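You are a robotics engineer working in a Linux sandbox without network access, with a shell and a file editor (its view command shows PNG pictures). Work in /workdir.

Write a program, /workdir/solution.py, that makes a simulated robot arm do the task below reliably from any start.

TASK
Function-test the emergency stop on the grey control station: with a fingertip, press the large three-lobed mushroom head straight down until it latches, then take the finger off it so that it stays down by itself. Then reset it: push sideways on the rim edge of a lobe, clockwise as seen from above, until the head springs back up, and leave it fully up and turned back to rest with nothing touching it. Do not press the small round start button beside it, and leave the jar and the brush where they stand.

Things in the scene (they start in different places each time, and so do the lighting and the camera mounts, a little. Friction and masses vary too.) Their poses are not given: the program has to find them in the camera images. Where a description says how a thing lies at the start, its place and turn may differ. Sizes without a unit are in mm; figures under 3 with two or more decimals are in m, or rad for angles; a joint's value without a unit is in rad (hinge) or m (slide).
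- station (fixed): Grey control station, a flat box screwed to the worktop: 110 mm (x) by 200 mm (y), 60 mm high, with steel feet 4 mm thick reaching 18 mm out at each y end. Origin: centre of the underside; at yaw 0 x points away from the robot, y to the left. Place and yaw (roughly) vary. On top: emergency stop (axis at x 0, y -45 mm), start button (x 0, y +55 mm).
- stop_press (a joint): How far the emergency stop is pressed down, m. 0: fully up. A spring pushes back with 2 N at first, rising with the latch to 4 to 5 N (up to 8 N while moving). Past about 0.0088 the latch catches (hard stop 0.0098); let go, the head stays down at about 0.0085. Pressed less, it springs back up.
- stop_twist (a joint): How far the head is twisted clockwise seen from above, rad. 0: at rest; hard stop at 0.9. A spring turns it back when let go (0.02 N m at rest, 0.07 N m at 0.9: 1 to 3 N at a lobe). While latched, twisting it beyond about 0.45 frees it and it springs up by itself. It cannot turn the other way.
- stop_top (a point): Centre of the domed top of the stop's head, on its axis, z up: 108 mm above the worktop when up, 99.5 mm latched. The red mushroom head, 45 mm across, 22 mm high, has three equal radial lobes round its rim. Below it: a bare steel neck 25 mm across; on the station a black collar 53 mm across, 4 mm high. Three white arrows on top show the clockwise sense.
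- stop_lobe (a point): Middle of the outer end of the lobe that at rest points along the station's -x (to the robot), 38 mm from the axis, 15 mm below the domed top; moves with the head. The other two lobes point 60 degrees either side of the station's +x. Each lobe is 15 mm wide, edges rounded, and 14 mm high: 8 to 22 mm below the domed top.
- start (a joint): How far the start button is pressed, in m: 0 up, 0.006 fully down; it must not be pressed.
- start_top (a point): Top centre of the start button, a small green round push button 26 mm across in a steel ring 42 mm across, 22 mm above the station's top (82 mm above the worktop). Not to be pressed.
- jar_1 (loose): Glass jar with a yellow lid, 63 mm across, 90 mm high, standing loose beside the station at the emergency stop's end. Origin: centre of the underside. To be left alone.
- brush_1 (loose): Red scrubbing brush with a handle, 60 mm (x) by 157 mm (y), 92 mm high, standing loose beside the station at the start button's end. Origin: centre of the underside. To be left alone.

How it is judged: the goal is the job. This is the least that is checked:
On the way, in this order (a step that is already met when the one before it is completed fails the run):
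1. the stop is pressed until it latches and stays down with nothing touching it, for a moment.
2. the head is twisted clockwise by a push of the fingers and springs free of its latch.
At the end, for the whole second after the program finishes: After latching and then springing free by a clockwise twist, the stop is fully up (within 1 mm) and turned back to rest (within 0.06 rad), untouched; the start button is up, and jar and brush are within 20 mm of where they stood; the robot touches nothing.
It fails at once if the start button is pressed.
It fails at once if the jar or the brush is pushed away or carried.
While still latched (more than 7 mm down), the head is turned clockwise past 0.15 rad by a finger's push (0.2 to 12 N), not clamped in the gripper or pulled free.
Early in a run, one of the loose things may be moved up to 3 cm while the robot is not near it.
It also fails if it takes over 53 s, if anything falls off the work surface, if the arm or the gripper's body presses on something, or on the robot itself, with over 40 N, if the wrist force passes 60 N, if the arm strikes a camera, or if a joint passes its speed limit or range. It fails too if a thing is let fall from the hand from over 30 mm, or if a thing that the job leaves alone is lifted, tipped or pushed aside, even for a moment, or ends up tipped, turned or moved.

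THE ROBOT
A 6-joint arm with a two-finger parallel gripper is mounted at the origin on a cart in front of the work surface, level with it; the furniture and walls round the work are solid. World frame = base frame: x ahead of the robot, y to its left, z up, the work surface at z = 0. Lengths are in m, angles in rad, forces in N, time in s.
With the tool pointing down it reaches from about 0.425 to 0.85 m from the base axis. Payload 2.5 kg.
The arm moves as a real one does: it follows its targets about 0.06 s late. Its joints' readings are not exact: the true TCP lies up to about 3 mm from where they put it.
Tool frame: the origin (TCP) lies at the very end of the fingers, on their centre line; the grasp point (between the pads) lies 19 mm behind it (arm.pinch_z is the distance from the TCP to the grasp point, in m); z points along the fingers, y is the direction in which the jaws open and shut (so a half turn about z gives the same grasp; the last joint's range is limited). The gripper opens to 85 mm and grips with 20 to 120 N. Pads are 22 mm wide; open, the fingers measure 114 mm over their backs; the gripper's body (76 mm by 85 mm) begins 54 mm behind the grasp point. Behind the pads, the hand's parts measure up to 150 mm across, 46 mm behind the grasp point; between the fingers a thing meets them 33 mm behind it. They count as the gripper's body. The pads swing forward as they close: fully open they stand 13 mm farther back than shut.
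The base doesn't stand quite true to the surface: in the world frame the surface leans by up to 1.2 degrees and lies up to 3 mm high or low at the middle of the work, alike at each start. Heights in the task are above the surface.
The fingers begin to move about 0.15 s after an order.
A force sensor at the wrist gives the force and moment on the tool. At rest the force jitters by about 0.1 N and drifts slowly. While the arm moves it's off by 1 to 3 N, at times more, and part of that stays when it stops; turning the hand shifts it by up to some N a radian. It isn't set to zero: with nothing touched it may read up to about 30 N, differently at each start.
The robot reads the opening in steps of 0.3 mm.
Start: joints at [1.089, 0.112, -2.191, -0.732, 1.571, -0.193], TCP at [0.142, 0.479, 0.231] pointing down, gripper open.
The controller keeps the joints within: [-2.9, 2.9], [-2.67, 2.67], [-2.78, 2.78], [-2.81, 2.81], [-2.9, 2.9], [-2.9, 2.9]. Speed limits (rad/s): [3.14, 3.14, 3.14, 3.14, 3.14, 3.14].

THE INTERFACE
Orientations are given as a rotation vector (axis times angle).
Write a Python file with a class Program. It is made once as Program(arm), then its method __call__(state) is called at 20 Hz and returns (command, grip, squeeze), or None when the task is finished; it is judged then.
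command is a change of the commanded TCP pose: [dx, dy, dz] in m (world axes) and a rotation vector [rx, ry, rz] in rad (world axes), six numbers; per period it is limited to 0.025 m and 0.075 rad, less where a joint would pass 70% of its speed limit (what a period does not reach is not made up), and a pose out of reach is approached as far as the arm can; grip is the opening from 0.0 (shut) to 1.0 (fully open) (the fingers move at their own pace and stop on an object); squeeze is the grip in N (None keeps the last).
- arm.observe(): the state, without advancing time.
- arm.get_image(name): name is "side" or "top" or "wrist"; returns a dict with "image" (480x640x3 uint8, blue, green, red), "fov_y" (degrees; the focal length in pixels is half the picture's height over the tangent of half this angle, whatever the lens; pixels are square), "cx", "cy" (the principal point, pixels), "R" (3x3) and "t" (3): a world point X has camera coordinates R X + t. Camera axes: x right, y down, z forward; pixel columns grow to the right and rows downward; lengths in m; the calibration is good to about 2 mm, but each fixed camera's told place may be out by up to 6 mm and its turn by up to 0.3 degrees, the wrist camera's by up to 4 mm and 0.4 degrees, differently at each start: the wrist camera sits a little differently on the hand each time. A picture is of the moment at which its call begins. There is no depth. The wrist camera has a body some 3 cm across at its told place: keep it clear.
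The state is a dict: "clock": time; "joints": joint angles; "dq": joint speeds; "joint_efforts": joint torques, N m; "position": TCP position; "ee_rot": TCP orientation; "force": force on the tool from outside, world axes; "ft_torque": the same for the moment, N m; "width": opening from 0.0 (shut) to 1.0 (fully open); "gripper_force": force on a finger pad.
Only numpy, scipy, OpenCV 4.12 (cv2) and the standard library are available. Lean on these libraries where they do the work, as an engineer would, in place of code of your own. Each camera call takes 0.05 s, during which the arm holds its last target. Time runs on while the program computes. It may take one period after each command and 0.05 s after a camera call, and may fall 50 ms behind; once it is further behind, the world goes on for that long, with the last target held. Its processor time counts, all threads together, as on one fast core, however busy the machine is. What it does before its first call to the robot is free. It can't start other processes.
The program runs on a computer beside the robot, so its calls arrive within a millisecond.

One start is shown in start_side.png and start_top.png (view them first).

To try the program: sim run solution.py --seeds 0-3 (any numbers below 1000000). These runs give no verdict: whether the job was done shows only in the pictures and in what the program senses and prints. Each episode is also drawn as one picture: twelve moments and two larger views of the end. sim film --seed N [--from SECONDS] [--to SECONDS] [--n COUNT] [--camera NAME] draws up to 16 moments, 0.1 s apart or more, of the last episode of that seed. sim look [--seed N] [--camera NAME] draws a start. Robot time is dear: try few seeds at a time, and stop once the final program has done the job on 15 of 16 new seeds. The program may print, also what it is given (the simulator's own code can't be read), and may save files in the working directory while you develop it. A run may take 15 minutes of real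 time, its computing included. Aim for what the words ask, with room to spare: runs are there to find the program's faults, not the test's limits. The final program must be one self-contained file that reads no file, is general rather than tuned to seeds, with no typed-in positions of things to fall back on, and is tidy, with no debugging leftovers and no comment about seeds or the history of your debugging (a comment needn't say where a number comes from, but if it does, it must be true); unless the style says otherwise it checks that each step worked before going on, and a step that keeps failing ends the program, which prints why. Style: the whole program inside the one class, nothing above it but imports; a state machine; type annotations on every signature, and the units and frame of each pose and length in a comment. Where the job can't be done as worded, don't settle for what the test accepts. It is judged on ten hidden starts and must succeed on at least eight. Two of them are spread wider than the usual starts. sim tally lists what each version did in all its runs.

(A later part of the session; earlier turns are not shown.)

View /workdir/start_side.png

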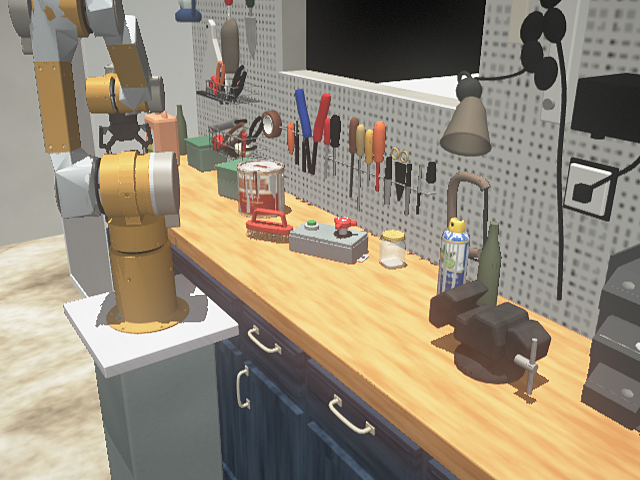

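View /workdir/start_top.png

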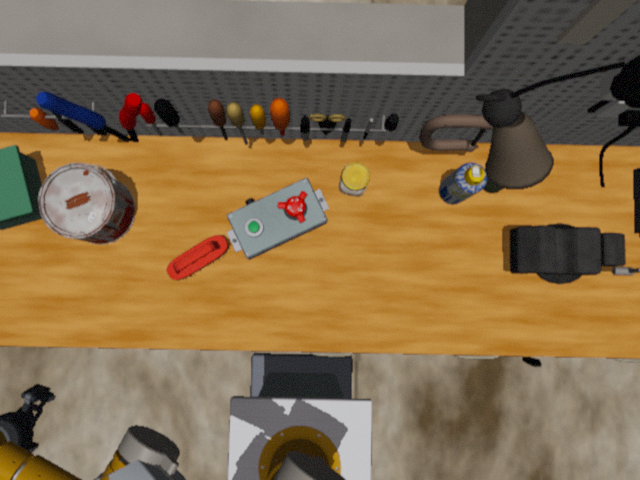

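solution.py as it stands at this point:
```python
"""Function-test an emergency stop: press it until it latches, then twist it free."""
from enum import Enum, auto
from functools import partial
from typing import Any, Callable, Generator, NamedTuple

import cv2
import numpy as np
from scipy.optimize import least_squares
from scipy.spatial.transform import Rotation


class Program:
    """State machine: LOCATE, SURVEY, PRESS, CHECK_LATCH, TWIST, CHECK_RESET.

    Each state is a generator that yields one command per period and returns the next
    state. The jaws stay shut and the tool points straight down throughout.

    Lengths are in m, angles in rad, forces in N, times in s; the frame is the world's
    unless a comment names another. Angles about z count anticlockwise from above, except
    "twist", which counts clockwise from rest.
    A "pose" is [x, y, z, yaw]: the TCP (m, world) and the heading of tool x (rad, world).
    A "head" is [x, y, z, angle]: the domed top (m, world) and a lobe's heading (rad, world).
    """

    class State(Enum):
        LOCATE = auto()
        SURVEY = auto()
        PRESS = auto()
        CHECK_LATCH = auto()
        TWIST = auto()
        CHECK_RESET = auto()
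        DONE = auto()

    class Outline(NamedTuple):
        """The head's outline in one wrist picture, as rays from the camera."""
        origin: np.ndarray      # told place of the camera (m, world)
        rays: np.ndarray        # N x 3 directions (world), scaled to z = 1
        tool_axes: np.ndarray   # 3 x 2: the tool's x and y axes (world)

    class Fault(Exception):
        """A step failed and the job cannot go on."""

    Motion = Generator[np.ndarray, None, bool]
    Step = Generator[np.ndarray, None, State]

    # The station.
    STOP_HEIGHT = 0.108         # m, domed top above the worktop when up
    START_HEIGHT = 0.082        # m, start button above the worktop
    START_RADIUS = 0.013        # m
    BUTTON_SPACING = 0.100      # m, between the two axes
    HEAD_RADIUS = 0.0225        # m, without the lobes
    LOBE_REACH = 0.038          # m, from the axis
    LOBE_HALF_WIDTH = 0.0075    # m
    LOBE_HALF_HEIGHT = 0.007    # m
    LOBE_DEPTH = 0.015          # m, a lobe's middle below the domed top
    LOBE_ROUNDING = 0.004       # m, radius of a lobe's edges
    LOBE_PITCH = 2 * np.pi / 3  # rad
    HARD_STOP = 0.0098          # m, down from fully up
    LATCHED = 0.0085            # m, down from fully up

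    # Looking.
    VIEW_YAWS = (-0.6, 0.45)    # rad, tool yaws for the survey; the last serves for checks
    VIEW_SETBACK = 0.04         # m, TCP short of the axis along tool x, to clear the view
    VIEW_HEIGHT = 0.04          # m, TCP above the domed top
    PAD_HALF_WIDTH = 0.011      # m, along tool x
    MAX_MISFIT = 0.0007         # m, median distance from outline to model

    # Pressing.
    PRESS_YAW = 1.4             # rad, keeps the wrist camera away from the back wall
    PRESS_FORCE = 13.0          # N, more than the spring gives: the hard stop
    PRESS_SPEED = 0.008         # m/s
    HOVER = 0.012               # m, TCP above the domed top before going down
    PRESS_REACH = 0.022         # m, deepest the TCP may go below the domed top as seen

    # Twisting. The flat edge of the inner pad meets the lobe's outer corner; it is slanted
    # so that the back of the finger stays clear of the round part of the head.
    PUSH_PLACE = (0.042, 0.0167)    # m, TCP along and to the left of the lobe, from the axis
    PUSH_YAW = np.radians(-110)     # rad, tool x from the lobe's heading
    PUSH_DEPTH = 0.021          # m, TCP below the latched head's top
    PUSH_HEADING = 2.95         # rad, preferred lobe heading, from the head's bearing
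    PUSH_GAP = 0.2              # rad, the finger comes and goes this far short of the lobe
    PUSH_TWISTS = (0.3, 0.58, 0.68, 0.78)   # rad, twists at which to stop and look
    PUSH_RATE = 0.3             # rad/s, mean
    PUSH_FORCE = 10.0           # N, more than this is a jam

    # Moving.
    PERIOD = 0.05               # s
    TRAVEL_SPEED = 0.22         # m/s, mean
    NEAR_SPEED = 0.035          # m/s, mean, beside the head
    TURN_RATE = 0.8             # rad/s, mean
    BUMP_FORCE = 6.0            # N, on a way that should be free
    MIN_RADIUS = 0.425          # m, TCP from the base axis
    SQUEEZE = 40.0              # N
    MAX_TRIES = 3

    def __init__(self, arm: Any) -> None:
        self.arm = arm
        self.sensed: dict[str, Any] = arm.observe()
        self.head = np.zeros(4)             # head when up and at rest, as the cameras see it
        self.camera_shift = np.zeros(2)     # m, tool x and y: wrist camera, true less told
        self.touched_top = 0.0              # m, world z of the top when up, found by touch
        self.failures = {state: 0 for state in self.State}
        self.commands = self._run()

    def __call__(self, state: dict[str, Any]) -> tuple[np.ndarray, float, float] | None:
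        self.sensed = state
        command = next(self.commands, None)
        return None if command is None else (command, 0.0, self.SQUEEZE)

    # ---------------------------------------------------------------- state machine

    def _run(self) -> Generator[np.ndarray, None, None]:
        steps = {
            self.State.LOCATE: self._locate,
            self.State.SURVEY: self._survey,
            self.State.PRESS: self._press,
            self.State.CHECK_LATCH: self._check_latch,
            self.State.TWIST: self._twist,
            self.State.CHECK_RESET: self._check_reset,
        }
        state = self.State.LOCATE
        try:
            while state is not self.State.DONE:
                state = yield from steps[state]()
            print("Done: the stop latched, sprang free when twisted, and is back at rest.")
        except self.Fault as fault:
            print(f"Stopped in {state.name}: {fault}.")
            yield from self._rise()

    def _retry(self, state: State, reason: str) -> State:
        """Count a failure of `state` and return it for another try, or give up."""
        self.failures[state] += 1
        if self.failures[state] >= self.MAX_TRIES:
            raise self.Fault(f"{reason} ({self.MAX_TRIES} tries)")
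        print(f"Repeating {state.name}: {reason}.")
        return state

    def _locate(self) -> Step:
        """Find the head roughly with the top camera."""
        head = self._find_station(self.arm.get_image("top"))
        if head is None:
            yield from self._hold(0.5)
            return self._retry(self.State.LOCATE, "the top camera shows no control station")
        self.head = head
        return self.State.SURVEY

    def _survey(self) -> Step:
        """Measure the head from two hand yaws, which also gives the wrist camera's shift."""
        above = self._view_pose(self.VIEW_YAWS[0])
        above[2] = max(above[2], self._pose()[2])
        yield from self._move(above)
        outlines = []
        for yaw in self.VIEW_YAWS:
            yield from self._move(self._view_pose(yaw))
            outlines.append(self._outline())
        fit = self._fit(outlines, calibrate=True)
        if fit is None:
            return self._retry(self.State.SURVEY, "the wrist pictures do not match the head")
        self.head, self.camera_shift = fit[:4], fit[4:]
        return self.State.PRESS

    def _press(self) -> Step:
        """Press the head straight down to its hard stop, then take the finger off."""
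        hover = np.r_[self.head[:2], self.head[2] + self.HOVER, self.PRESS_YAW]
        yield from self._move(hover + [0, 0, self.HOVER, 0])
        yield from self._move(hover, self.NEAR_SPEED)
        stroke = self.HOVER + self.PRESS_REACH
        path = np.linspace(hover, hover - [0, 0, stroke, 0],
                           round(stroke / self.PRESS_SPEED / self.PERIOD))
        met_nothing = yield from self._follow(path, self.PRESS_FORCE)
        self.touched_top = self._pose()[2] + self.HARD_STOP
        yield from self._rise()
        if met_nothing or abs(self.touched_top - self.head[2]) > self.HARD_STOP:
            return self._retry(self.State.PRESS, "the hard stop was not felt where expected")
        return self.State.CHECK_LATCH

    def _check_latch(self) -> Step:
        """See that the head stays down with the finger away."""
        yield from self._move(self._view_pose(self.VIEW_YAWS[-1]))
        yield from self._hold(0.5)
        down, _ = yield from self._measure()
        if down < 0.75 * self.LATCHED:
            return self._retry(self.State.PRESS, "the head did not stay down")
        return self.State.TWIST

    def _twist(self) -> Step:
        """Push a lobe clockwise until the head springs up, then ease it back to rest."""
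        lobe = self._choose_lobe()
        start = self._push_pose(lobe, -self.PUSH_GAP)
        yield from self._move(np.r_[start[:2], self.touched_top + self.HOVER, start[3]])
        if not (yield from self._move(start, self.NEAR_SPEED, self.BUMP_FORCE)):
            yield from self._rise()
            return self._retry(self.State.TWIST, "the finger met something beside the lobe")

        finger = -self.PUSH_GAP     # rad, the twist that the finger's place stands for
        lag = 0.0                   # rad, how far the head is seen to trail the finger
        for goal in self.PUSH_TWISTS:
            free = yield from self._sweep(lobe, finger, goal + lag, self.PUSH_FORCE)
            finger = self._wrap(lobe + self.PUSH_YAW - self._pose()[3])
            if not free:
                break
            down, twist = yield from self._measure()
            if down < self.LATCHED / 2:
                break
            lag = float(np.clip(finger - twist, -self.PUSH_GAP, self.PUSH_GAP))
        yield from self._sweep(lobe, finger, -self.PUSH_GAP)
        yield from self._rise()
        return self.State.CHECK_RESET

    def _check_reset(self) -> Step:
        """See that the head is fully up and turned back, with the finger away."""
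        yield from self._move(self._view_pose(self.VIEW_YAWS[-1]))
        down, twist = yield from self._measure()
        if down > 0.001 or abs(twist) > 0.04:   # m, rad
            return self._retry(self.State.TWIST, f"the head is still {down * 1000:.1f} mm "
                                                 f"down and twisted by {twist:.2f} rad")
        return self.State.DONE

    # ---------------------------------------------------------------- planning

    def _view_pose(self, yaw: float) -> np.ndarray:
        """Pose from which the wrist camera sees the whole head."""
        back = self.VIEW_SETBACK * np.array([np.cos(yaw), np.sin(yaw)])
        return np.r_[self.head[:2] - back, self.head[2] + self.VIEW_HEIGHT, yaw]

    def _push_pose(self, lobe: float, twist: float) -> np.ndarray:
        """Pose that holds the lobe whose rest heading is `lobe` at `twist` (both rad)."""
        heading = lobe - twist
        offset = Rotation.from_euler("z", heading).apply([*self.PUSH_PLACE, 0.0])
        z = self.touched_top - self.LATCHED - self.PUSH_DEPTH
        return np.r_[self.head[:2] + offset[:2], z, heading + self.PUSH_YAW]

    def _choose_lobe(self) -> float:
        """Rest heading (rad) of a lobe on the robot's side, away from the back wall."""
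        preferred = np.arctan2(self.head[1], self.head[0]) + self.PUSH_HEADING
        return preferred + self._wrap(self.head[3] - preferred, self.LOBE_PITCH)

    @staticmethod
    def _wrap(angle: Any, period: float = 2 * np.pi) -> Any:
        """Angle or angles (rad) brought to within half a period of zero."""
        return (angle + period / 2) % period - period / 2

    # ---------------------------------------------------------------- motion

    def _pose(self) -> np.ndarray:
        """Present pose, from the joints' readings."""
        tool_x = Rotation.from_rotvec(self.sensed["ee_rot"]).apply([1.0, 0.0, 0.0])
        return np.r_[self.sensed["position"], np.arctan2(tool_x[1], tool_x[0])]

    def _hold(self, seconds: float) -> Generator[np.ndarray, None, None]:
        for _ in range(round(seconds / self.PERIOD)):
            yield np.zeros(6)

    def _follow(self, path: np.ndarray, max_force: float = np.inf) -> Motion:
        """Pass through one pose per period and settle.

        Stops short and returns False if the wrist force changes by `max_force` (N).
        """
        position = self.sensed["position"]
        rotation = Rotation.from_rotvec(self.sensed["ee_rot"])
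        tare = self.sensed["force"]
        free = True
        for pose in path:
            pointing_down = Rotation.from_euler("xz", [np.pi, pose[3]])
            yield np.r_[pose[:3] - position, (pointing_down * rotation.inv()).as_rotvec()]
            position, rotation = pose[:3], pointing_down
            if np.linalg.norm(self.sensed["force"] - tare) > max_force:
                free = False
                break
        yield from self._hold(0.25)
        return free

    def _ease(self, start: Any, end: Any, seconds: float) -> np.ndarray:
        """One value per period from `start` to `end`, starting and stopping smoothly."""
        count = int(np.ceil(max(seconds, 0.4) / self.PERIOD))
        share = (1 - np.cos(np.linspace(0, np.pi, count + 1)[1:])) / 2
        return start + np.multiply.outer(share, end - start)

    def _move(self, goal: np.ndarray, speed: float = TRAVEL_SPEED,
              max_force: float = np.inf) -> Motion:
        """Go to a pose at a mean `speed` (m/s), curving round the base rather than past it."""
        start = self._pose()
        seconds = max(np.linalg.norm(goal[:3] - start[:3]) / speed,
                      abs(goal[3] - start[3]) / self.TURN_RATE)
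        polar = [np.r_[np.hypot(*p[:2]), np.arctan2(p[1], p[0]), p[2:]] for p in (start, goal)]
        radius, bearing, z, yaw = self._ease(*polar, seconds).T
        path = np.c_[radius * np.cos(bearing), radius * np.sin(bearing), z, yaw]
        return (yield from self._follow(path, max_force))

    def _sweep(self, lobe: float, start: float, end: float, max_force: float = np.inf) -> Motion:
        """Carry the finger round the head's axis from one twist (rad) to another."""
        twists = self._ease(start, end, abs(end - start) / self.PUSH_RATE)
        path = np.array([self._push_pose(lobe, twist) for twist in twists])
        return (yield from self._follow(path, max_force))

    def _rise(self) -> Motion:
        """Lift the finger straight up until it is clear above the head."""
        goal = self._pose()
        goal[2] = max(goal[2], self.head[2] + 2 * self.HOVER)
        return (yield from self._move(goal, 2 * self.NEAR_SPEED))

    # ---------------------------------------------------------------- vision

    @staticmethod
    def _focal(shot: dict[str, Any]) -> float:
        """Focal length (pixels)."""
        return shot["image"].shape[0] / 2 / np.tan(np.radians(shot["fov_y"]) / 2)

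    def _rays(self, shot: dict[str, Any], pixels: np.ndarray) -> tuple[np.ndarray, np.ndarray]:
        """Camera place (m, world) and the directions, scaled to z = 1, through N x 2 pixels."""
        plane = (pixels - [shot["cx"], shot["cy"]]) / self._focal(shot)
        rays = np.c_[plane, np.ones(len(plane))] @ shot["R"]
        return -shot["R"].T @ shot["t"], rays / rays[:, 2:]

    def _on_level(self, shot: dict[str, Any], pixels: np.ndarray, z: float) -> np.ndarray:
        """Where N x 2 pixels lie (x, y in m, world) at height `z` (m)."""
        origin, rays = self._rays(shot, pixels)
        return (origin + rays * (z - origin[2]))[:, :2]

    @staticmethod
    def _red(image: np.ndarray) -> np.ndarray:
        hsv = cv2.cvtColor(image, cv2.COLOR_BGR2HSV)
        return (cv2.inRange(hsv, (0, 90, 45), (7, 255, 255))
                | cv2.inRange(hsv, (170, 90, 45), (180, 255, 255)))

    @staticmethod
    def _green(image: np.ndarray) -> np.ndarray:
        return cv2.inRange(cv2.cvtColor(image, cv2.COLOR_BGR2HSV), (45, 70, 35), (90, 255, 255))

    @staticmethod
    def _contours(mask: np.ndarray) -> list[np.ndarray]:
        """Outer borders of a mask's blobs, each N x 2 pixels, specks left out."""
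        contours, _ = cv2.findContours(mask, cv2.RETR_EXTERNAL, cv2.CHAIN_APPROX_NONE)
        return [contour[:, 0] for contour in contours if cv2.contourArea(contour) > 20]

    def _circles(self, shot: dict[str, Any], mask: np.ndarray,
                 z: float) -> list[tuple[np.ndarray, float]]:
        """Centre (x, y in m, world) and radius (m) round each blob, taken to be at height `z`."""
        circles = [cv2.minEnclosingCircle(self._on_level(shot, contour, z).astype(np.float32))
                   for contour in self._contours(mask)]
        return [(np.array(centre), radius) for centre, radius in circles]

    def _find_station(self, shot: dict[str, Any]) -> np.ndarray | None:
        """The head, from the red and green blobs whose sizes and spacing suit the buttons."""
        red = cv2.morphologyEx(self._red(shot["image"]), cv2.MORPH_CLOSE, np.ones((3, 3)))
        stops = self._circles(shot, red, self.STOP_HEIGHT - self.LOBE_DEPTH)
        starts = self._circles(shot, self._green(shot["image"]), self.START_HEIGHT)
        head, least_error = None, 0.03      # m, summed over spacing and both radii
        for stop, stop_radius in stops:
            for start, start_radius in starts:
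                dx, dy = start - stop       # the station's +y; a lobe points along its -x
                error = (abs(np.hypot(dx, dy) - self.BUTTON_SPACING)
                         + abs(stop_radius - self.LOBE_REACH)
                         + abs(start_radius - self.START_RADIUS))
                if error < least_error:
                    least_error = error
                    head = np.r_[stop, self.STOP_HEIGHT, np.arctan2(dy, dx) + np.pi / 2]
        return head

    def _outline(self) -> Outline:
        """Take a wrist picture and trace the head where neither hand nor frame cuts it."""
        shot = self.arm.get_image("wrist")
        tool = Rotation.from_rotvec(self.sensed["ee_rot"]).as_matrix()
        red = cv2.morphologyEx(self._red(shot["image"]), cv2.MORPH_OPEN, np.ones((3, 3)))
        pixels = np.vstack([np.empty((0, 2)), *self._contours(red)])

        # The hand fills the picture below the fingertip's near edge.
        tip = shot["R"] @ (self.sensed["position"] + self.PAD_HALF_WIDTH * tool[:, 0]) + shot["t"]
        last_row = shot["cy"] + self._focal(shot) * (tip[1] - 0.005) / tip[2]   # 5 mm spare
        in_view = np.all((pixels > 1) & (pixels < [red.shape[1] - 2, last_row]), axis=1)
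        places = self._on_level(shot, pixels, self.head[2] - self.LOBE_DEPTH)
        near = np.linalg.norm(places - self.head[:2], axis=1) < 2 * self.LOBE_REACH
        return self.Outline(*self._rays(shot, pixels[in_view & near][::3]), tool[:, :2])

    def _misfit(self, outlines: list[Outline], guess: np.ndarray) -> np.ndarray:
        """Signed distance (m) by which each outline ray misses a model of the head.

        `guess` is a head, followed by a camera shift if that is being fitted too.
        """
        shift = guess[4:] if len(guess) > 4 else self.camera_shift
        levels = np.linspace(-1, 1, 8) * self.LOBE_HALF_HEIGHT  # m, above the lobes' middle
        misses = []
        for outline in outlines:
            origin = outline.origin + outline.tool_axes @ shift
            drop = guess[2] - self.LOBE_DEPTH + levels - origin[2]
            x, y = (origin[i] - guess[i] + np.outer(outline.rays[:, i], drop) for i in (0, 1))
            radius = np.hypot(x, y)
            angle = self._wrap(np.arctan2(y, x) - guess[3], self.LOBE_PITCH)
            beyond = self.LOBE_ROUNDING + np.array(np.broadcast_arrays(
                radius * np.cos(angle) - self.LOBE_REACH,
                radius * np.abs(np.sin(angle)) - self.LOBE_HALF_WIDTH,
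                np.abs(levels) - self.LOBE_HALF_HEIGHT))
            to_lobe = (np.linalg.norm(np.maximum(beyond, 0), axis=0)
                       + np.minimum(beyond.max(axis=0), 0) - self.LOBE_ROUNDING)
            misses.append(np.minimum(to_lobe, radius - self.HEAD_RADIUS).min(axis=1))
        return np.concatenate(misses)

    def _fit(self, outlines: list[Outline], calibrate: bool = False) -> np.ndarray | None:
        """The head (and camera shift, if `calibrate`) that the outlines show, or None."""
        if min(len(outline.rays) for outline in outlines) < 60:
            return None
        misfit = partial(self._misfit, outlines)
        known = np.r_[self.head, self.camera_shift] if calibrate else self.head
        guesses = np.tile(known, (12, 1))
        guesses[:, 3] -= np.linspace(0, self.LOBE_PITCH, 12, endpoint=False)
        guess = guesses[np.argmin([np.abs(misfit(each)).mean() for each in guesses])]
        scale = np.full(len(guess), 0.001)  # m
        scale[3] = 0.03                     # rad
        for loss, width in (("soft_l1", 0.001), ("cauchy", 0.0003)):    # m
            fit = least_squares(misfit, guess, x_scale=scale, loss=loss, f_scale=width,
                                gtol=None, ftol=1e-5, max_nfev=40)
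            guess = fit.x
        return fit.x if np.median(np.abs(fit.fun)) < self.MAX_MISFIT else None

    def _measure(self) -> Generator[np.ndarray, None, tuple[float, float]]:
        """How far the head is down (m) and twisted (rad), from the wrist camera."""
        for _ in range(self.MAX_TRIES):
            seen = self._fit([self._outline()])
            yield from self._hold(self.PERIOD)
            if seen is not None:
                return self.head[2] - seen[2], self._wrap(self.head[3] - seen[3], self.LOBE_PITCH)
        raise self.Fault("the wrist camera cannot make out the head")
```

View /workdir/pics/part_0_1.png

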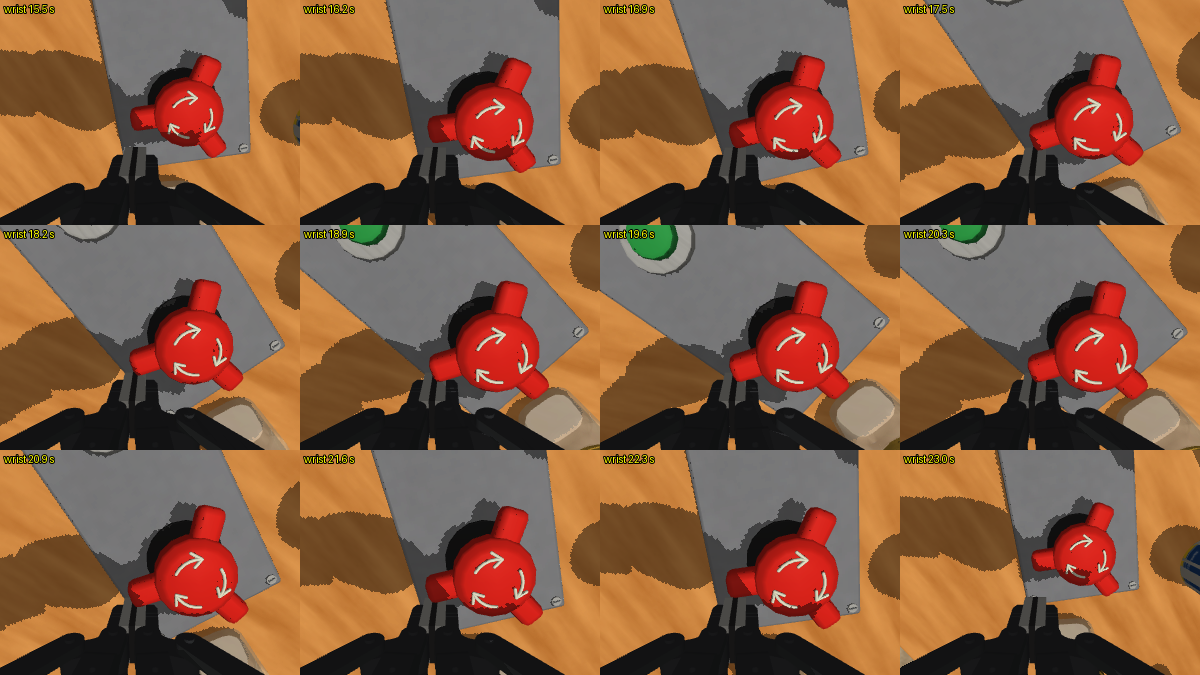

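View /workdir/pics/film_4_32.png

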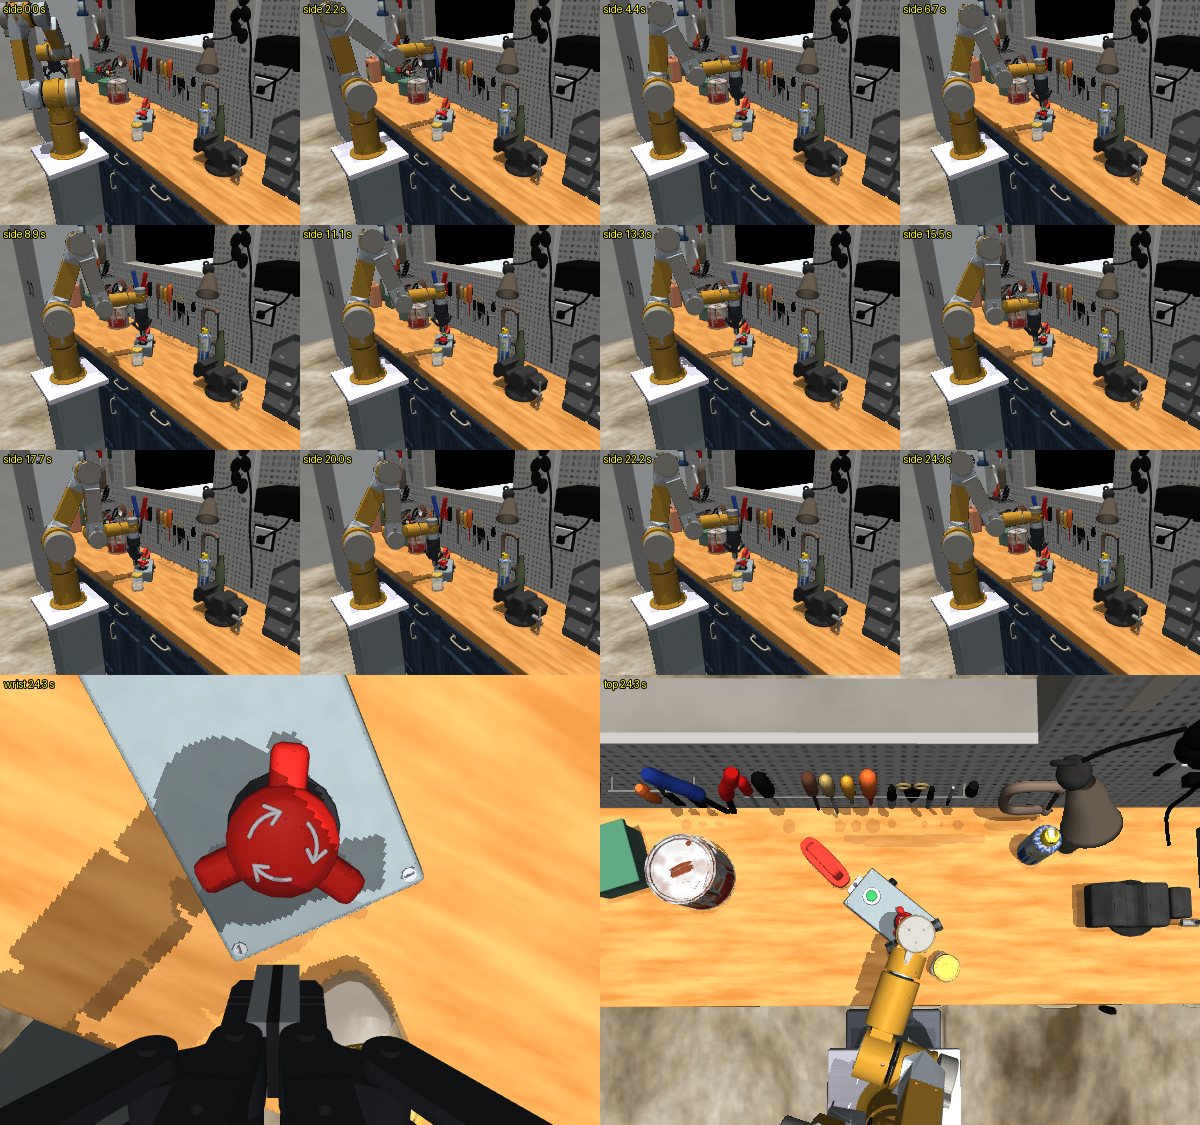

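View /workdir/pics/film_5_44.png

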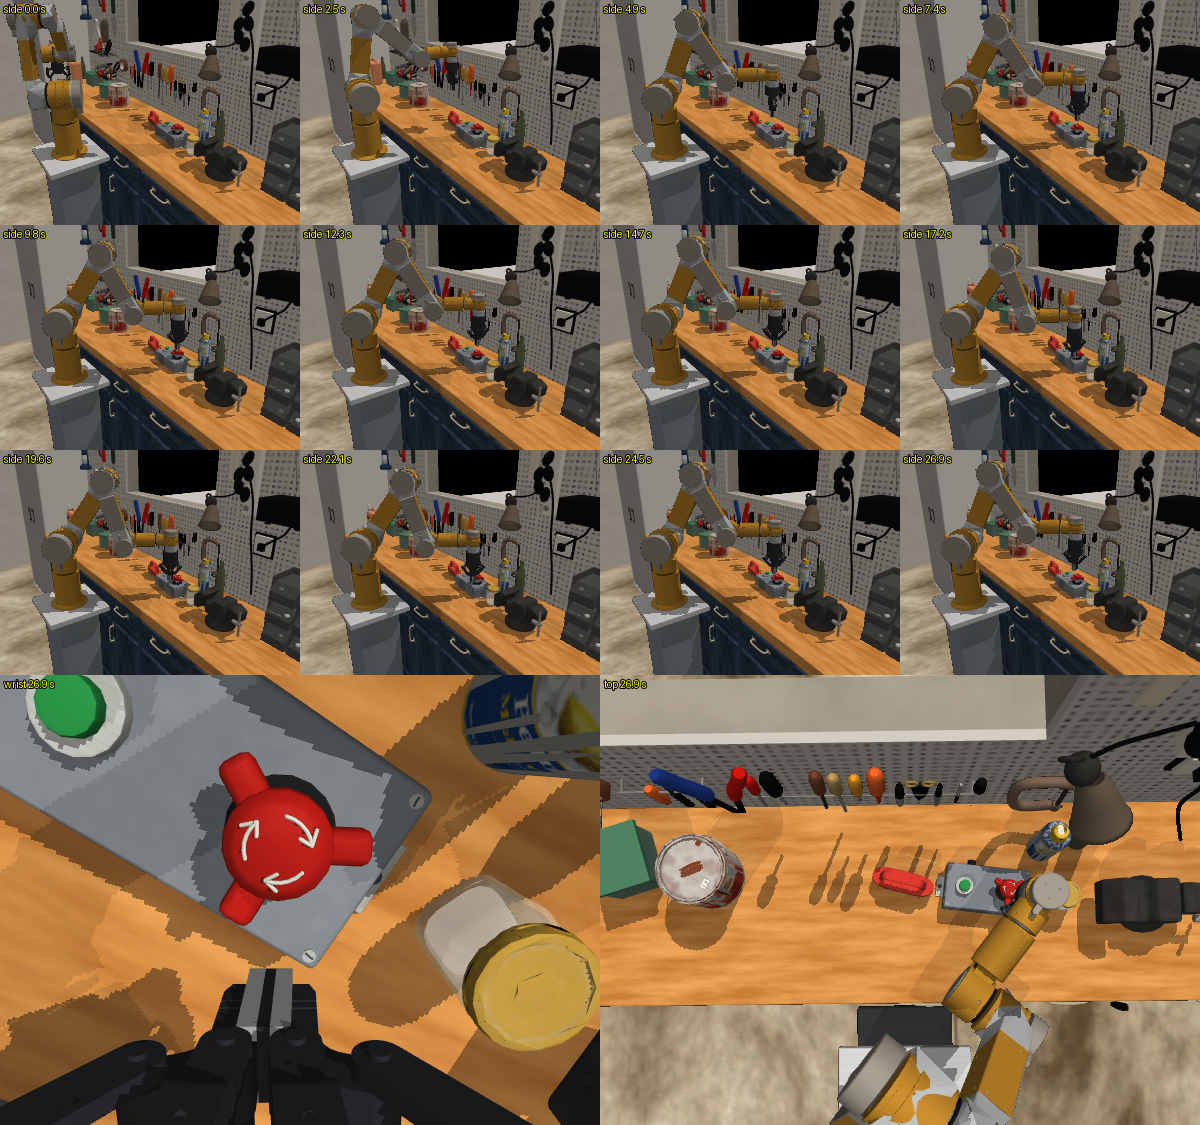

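```bash
cd /workdir; python3 - <<'E'
s=open('solution.py').read()
def r(a,b):
    global s
    assert s.count(a)==1,a
    s=s.replace(a,b)
r("Any, Callable, Generator","Any, Generator")
r("""    PRESS_SPEED =""","""    PRESS_EXTRA = 4.0           # N, added for each failed press
    PRESS_SPEED =""")
r("HOVER = 0.012 ","HOVER = 0.016 ")
r("PRESS_REACH = 0.022","PRESS_REACH = 0.025")
r("""    PUSH_HEADING = 2.95         # rad, preferred lobe heading, from the head's bearing
""","""    NEAR_LOBE = 2.95            # rad from the head's bearing: a lobe facing the robot
    FAR_LOBE = 1.05             # rad from the head's bearing: a lobe on the far left
""")
r("""        met_nothing = yield from self._follow(path, self.PRESS_FORCE)
""","""        force = self.PRESS_FORCE + self.PRESS_EXTRA * self.failures[self.State.PRESS]
        met_nothing = yield from self._follow(path, force)
""")
r("""        if met_nothing or abs(self.touched_top - self.head[2]) > self.HARD_STOP:
            return self._retry(self.State.PRESS, "the hard stop was not felt where expected")""","""        if met_nothing:
            return self._retry(self.State.PRESS, "the hard stop was not felt")""")
r("        yield from self._move(hover + [0, 0, self.HOVER, 0])\n","        yield from self._move(hover + [0, 0, self.HOVER / 2, 0])\n")
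r("self.head[2] + 2 * self.HOVER)","self.head[2] + 1.5 * self.HOVER)")
r("down < self.LATCHED / 2","down < self.LATCHED / 3")
r('''        """Rest heading (rad) of a lobe on the robot's side, away from the back wall."""
        preferred = np.arctan2(self.head[1], self.head[0]) + self.PUSH_HEADING
''','''        """Rest heading (rad) of the lobe to push: away from the back wall, if reach allows."""
        cramped = np.hypot(*self.head[:2]) - np.hypot(*self.PUSH_PLACE) < self.MIN_RADIUS
        bearing = np.arctan2(self.head[1], self.head[0])
        preferred = bearing + (self.FAR_LOBE if cramped else self.NEAR_LOBE)
''')
r('''        """Present pose, from the joints' readings."""
''','''        """Present pose, its yaw within half a turn of the arm's bearing, as the wrist's is."""
        position = self.sensed["position"]
        bearing = np.arctan2(position[1], position[0])
''')
r('''np.r_[self.sensed["position"], np.arctan2(tool_x[1], tool_x[0])]''','''np.r_[position, bearing + self._wrap(np.arctan2(tool_x[1], tool_x[0]) - bearing)]''')
r("# m, TCP from the base axis","# m, least TCP distance from the base axis for the push")
open('solution.py','w').write(s)
E
python3 dev/mk.py; for s in 32 11 13; do sim run dev/dbg.py --seeds $s; done; sim film --seed 32 --from 14 --to 28 --n 12 --camera side
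```

```text
seed 32: ran (28.65 s)
  peaks (forces smoothed over 0.04 s; joint_speed as a share of its limit): {'wrist_N': 20.01, 'joint_speed': 0.56}
  printed:
      t=5.1 fit [ 4.4980e+02 -2.4800e+01  1.0660e+02  2.4533e+03  1.0000e-01  3.0000e-01] d [-3.2 -8.4 -1.4] tw 0.004 n 365 med 0.17 p90 0.38 cpu 0.06
      guarded 13.0 False peak 19.6 [-7.8  2.6 17.2] err [ 0.9 -0.  17.3  0.1]
      t=13.3 fit  d [ 0.1  0.4 -8.2] tw 0.000 n 176 med 0.18 p90 0.39 cpu 0.02
      guarded 6.0 True peak 1.5 [-0.6 -0.5 -0.1] err [0.5 0.2 0.3 0.4]
      guarded 10.0 True peak 3.0 [2.2 1.8 0.6] err [0.  0.1 0.1 0.1]
      t=19.5 fit  d [-0.4  0.6 -7. ] tw 0.313 n 152 med 0.18 p90 0.54 cpu 0.01
      guarded 10.0 True peak 2.0 [-0.7 -0.5 -0.4] err [-0.3 -0.2 -0.3 -0.3]
      t=20.8 fit  d [-0.1  0.8  1.2] tw 0.599 n 152 med 0.17 p90 0.52 cpu 0.03
      t=27.2 fit  d [0.2 0.2 0.4] tw 0.000 n 185 med 0.13 p90 0.37 cpu 0.02
    Done: the stop latched, sprang free when twisted, and is back at rest.
    minr 0.416 q3min -2.58 q6 -1.67 1.9 touch-vis mm 2.1
seed 32 drawn, picture: /workdir/pics/film_8_32.png
1 run
seed 11: ran (26.95 s)
  peaks (forces smoothed over 0.04 s; joint_speed as a share of its limit): {'wrist_N': 19.96, 'joint_speed': 0.57}
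  printed:
      t=5.3 fit [ 4.527e+02 -6.090e+01  1.033e+02  3.100e+03  3.800e+00 -1.600e+00] d [ 5.3  3.5 -4.7] tw 0.006 n 362 med 0.17 p90 0.40 cpu 0.06
      guarded 13.0 False peak 19.3 [-7.7  3.  17.2] err [ 0.8 -0.1 20.1  0.3]
      t=13.2 fit  d [-0.2  0.  -8.1] tw -0.001 n 176 med 0.16 p90 0.33 cpu 0.02
      guarded 6.0 True peak 1.4 [ 0.3 -0.2 -0.1] err [0.4 0.3 0.1 0.7]
      guarded 10.0 True peak 3.3 [1.1 2.8 1.4] err [0.1 0.4 0.2 0.3]
      t=18.5 fit  d [-0.8 -0.4 -7.2] tw 0.289 n 144 med 0.17 p90 0.49 cpu 0.02
      guarded 10.0 True peak 1.7 [-0.7 -1.3 -0.9] err [-0.6 -0.6 -0.5 -0.6]
      t=19.9 fit  d [-0.8 -0.3  0.8] tw 0.601 n 143 med 0.15 p90 0.55 cpu 0.01
      t=25.6 fit  d [-0.1 -0.1  0.3] tw -0.001 n 183 med 0.14 p90 0.34 cpu 0.02
    Done: the stop latched, sprang free when twisted, and is back at rest.
    minr 0.413 q3min -2.57 q6 -1.74 1.25 touch-vis mm 4.9
seed 11 drawn, picture: /workdir/pics/film_9_11.png
1 run
seed 13: ran (25.3 s)
  peaks (forces smoothed over 0.04 s; joint_speed as a share of its limit): {'wrist_N': 18.76, 'joint_speed': 0.41}
  printed:
      t=5.0 fit [ 5.363e+02  8.410e+01  1.077e+02  5.500e+02  3.000e-01 -2.300e+00] d [-7.5 -1.2 -0.3] tw -0.005 n 360 med 0.14 p90 0.36 cpu 0.06
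      guarded 13.0 False peak 18.3 [-9.3  0.1 15.6] err [ 0.8  0.2 16.7 -0.2]
      t=13.3 fit  d [ 0.1  0.2 -8.1] tw -0.000 n 175 med 0.13 p90 0.33 cpu 0.02
      guarded 6.0 True peak 1.2 [0.2 0.5 0.3] err [-0.1  0.6 -0.5  1.5]
      guarded 10.0 True peak 3.6 [-2.6  1.5  2. ] err [-0.2  0.4  0.1  0.3]
      t=17.9 fit  d [-0.2 -1.  -7.1] tw 0.310 n 152 med 0.17 p90 0.51 cpu 0.02
      guarded 10.0 True peak 4.7 [ 3.2 -1.2 -0.6] err [ 0.3 -0.8  0.1 -0.7]
      t=19.1 fit  d [-0.3 -1.1  1.3] tw 0.582 n 153 med 0.18 p90 0.51 cpu 0.02
      t=23.9 fit  d [0.2 0.  0.5] tw 0.000 n 185 med 0.12 p90 0.35 cpu 0.02
    Done: the stop latched, sprang free when twisted, and is back at rest.
    minr 0.497 q3min -2.34 q6 -1.42 0.63 touch-vis mm 1.5
seed 13 drawn, picture: /workdir/pics/film_10_13.png
1 run
picture: /workdir/pics/part_1_32.png
```

View /workdir/pics/part_1_32.png

```bash
cd /workdir; cat > dev/marg.py <<'E'
import sys,glob,pickle,cv2,numpy as np
sys.path.insert(0,'.')
from solution import Program
class A:
    def observe(s): return {}
    def get_image(s,n): return s.im
for f in glob.glob('dev/shots*.pk'):
    S=pickle.load(open(f,'rb')); out=[]
    for gain,off,tint in ((1,0,(1,1,1)),(.5,0,(1,1,1)),(1.5,0,(1,1,1)),(.9,45,(1,1,1)),(1,0,(.85,.9,1.15)),(1,0,(1.15,1.1,.9))):
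        a=A(); p=Program(a)
        def adj(im): return dict(im,image=np.clip(im['image']*gain*np.array(tint)+off,0,255).astype('u1'))
        h=p._find_station(adj(S[0][2]))
        if h is None: out.append('notop'); continue
        p.head=h; O=[]
        def o(i): p.sensed=S[i][1]; a.im=adj(S[i][2]); return p._outline()
        x=p._fit([o(1),o(2)],True)
        if x is None: out.append('nofit'); continue
        p.head,p.camera_shift=x[:4],x[4:]; r=[p._fit([o(i)]) for i in range(3,len(S))]
        out.append(str((x[:2]*1e3).round(1))+' '.join('None' if y is None else '%.1f'%((x[2]-y[2])*1e3) for y in r))
    print(*out,sep=' | ')
E
python3 dev/marg.py
```

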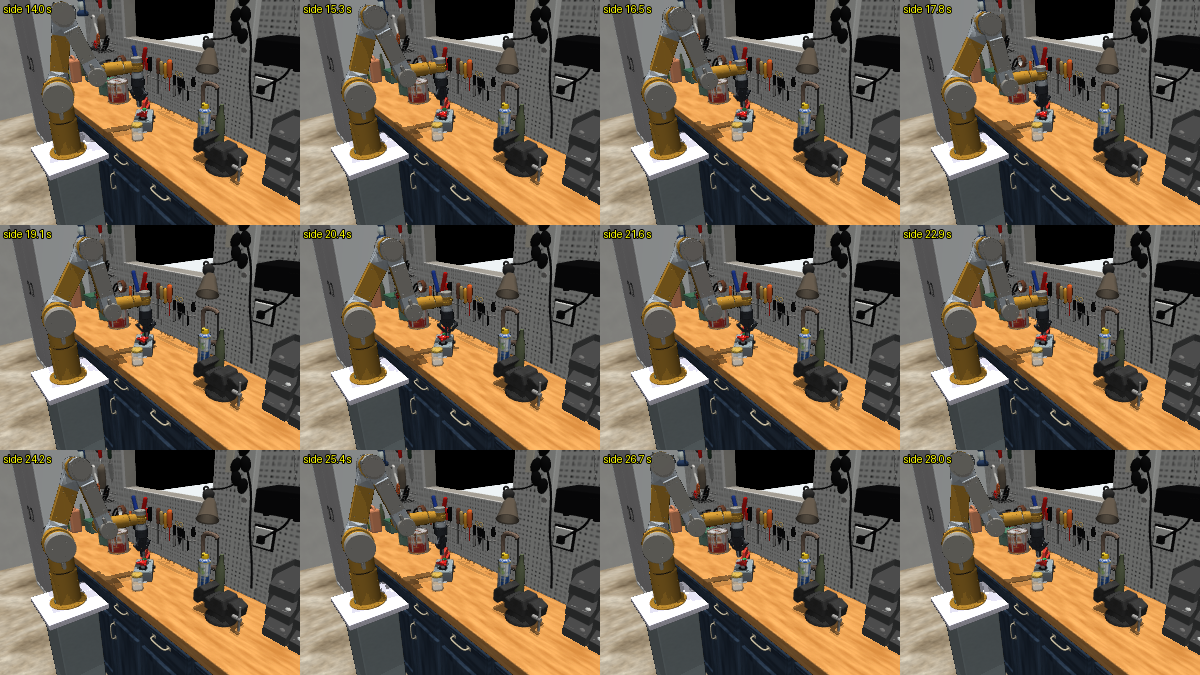

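```text
[ 515.1 -218.9]8.5 6.9 -1.4 -0.2 | [ 515.2 -219. ]8.7 7.2 -1.0 -0.3 | [ 515.1 -218.9]8.5 7.0 -1.4 -0.2 | [ 515.1 -218.9]8.5 6.6 -1.8 -0.4 | [ 515.1 -218.8]8.0 -5.3 -13.2 -0.5 | [ 515.1 -218.9]8.3 6.4 -1.8 -0.4
[558.5  35.3]8.1 6.4 -1.5 -0.5 | [558.5  35.2]8.3 None None -0.1 | [558.5  35.3]8.1 6.4 -1.5 -0.5 | [558.6  35.3]8.1 9.8 3.0 -0.6 | [558.4  35.2]8.1 6.9 -1.0 -0.4 | [558.5  35.3]8.1 6.2 -1.8 -0.7
[449.8 -24.8]8.2 7.0 -1.2 -0.4 | nofit | [449.8 -24.7]8.1 6.7 -1.3 -0.4 | [449.7 -24.8]8.1 7.9 -0.8 -0.6 | [449.8 -24.8]8.3 7.2 -0.9 -0.3 | [449.7 -24.7]8.2 6.6 -1.3 -0.6
[604.2 -34.3]8.3 6.7 -1.1 -0.1 | [604.  -33.9]9.2 5.7 -2.5 None | [604.2 -34.3]8.4 6.8 -1.0 -0.1 | [604.2 -34.2]8.6 6.5 -1.8 -0.1 | [604.2 -34.4]8.4 7.5 -0.7 -0.1 | [604.2 -34.2]8.3 6.4 -1.5 -0.2
[536.3  84.1]8.1 7.1 -1.3 -0.5 | [536.2  84.1]8.4 6.7 -1.6 -0.5 | [536.3  84.1]8.1 7.0 -1.3 -0.4 | [536.2  84.2]8.3 6.2 -2.0 -0.6 | [536.4  84.1]8.3 7.3 -0.8 -0.3 | [536.3  84.1]8.1 6.6 -1.6 -0.4
[452.7 -60.9]8.1 7.2 -0.8 -0.3 | [453.  -60.5]8.2 7.2 0.1 -0.1 | [452.7 -60.9]8.2 7.2 -0.8 -0.2 | [452.7 -61. ]8.7 6.8 -1.2 0.0 | [452.7 -60.9]8.5 7.7 -0.1 -0.0 | [452.7 -61. ]8.6 7.1 -1.3 -0.0
[ 520.1 -242.9]8.8 6.9 -1.3 0.2 | [ 520.1 -243.2]8.4 14.6 4.2 0.2 | [ 520.1 -242.9]8.7 6.9 -1.3 -0.0 | [ 520.1 -242.9]8.7 6.2 -2.0 0.2 | [ 520.1 -242.9]8.6 7.4 -0.9 0.1 | [ 520.1 -243. ]8.5 6.2 -1.8 0.2
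```

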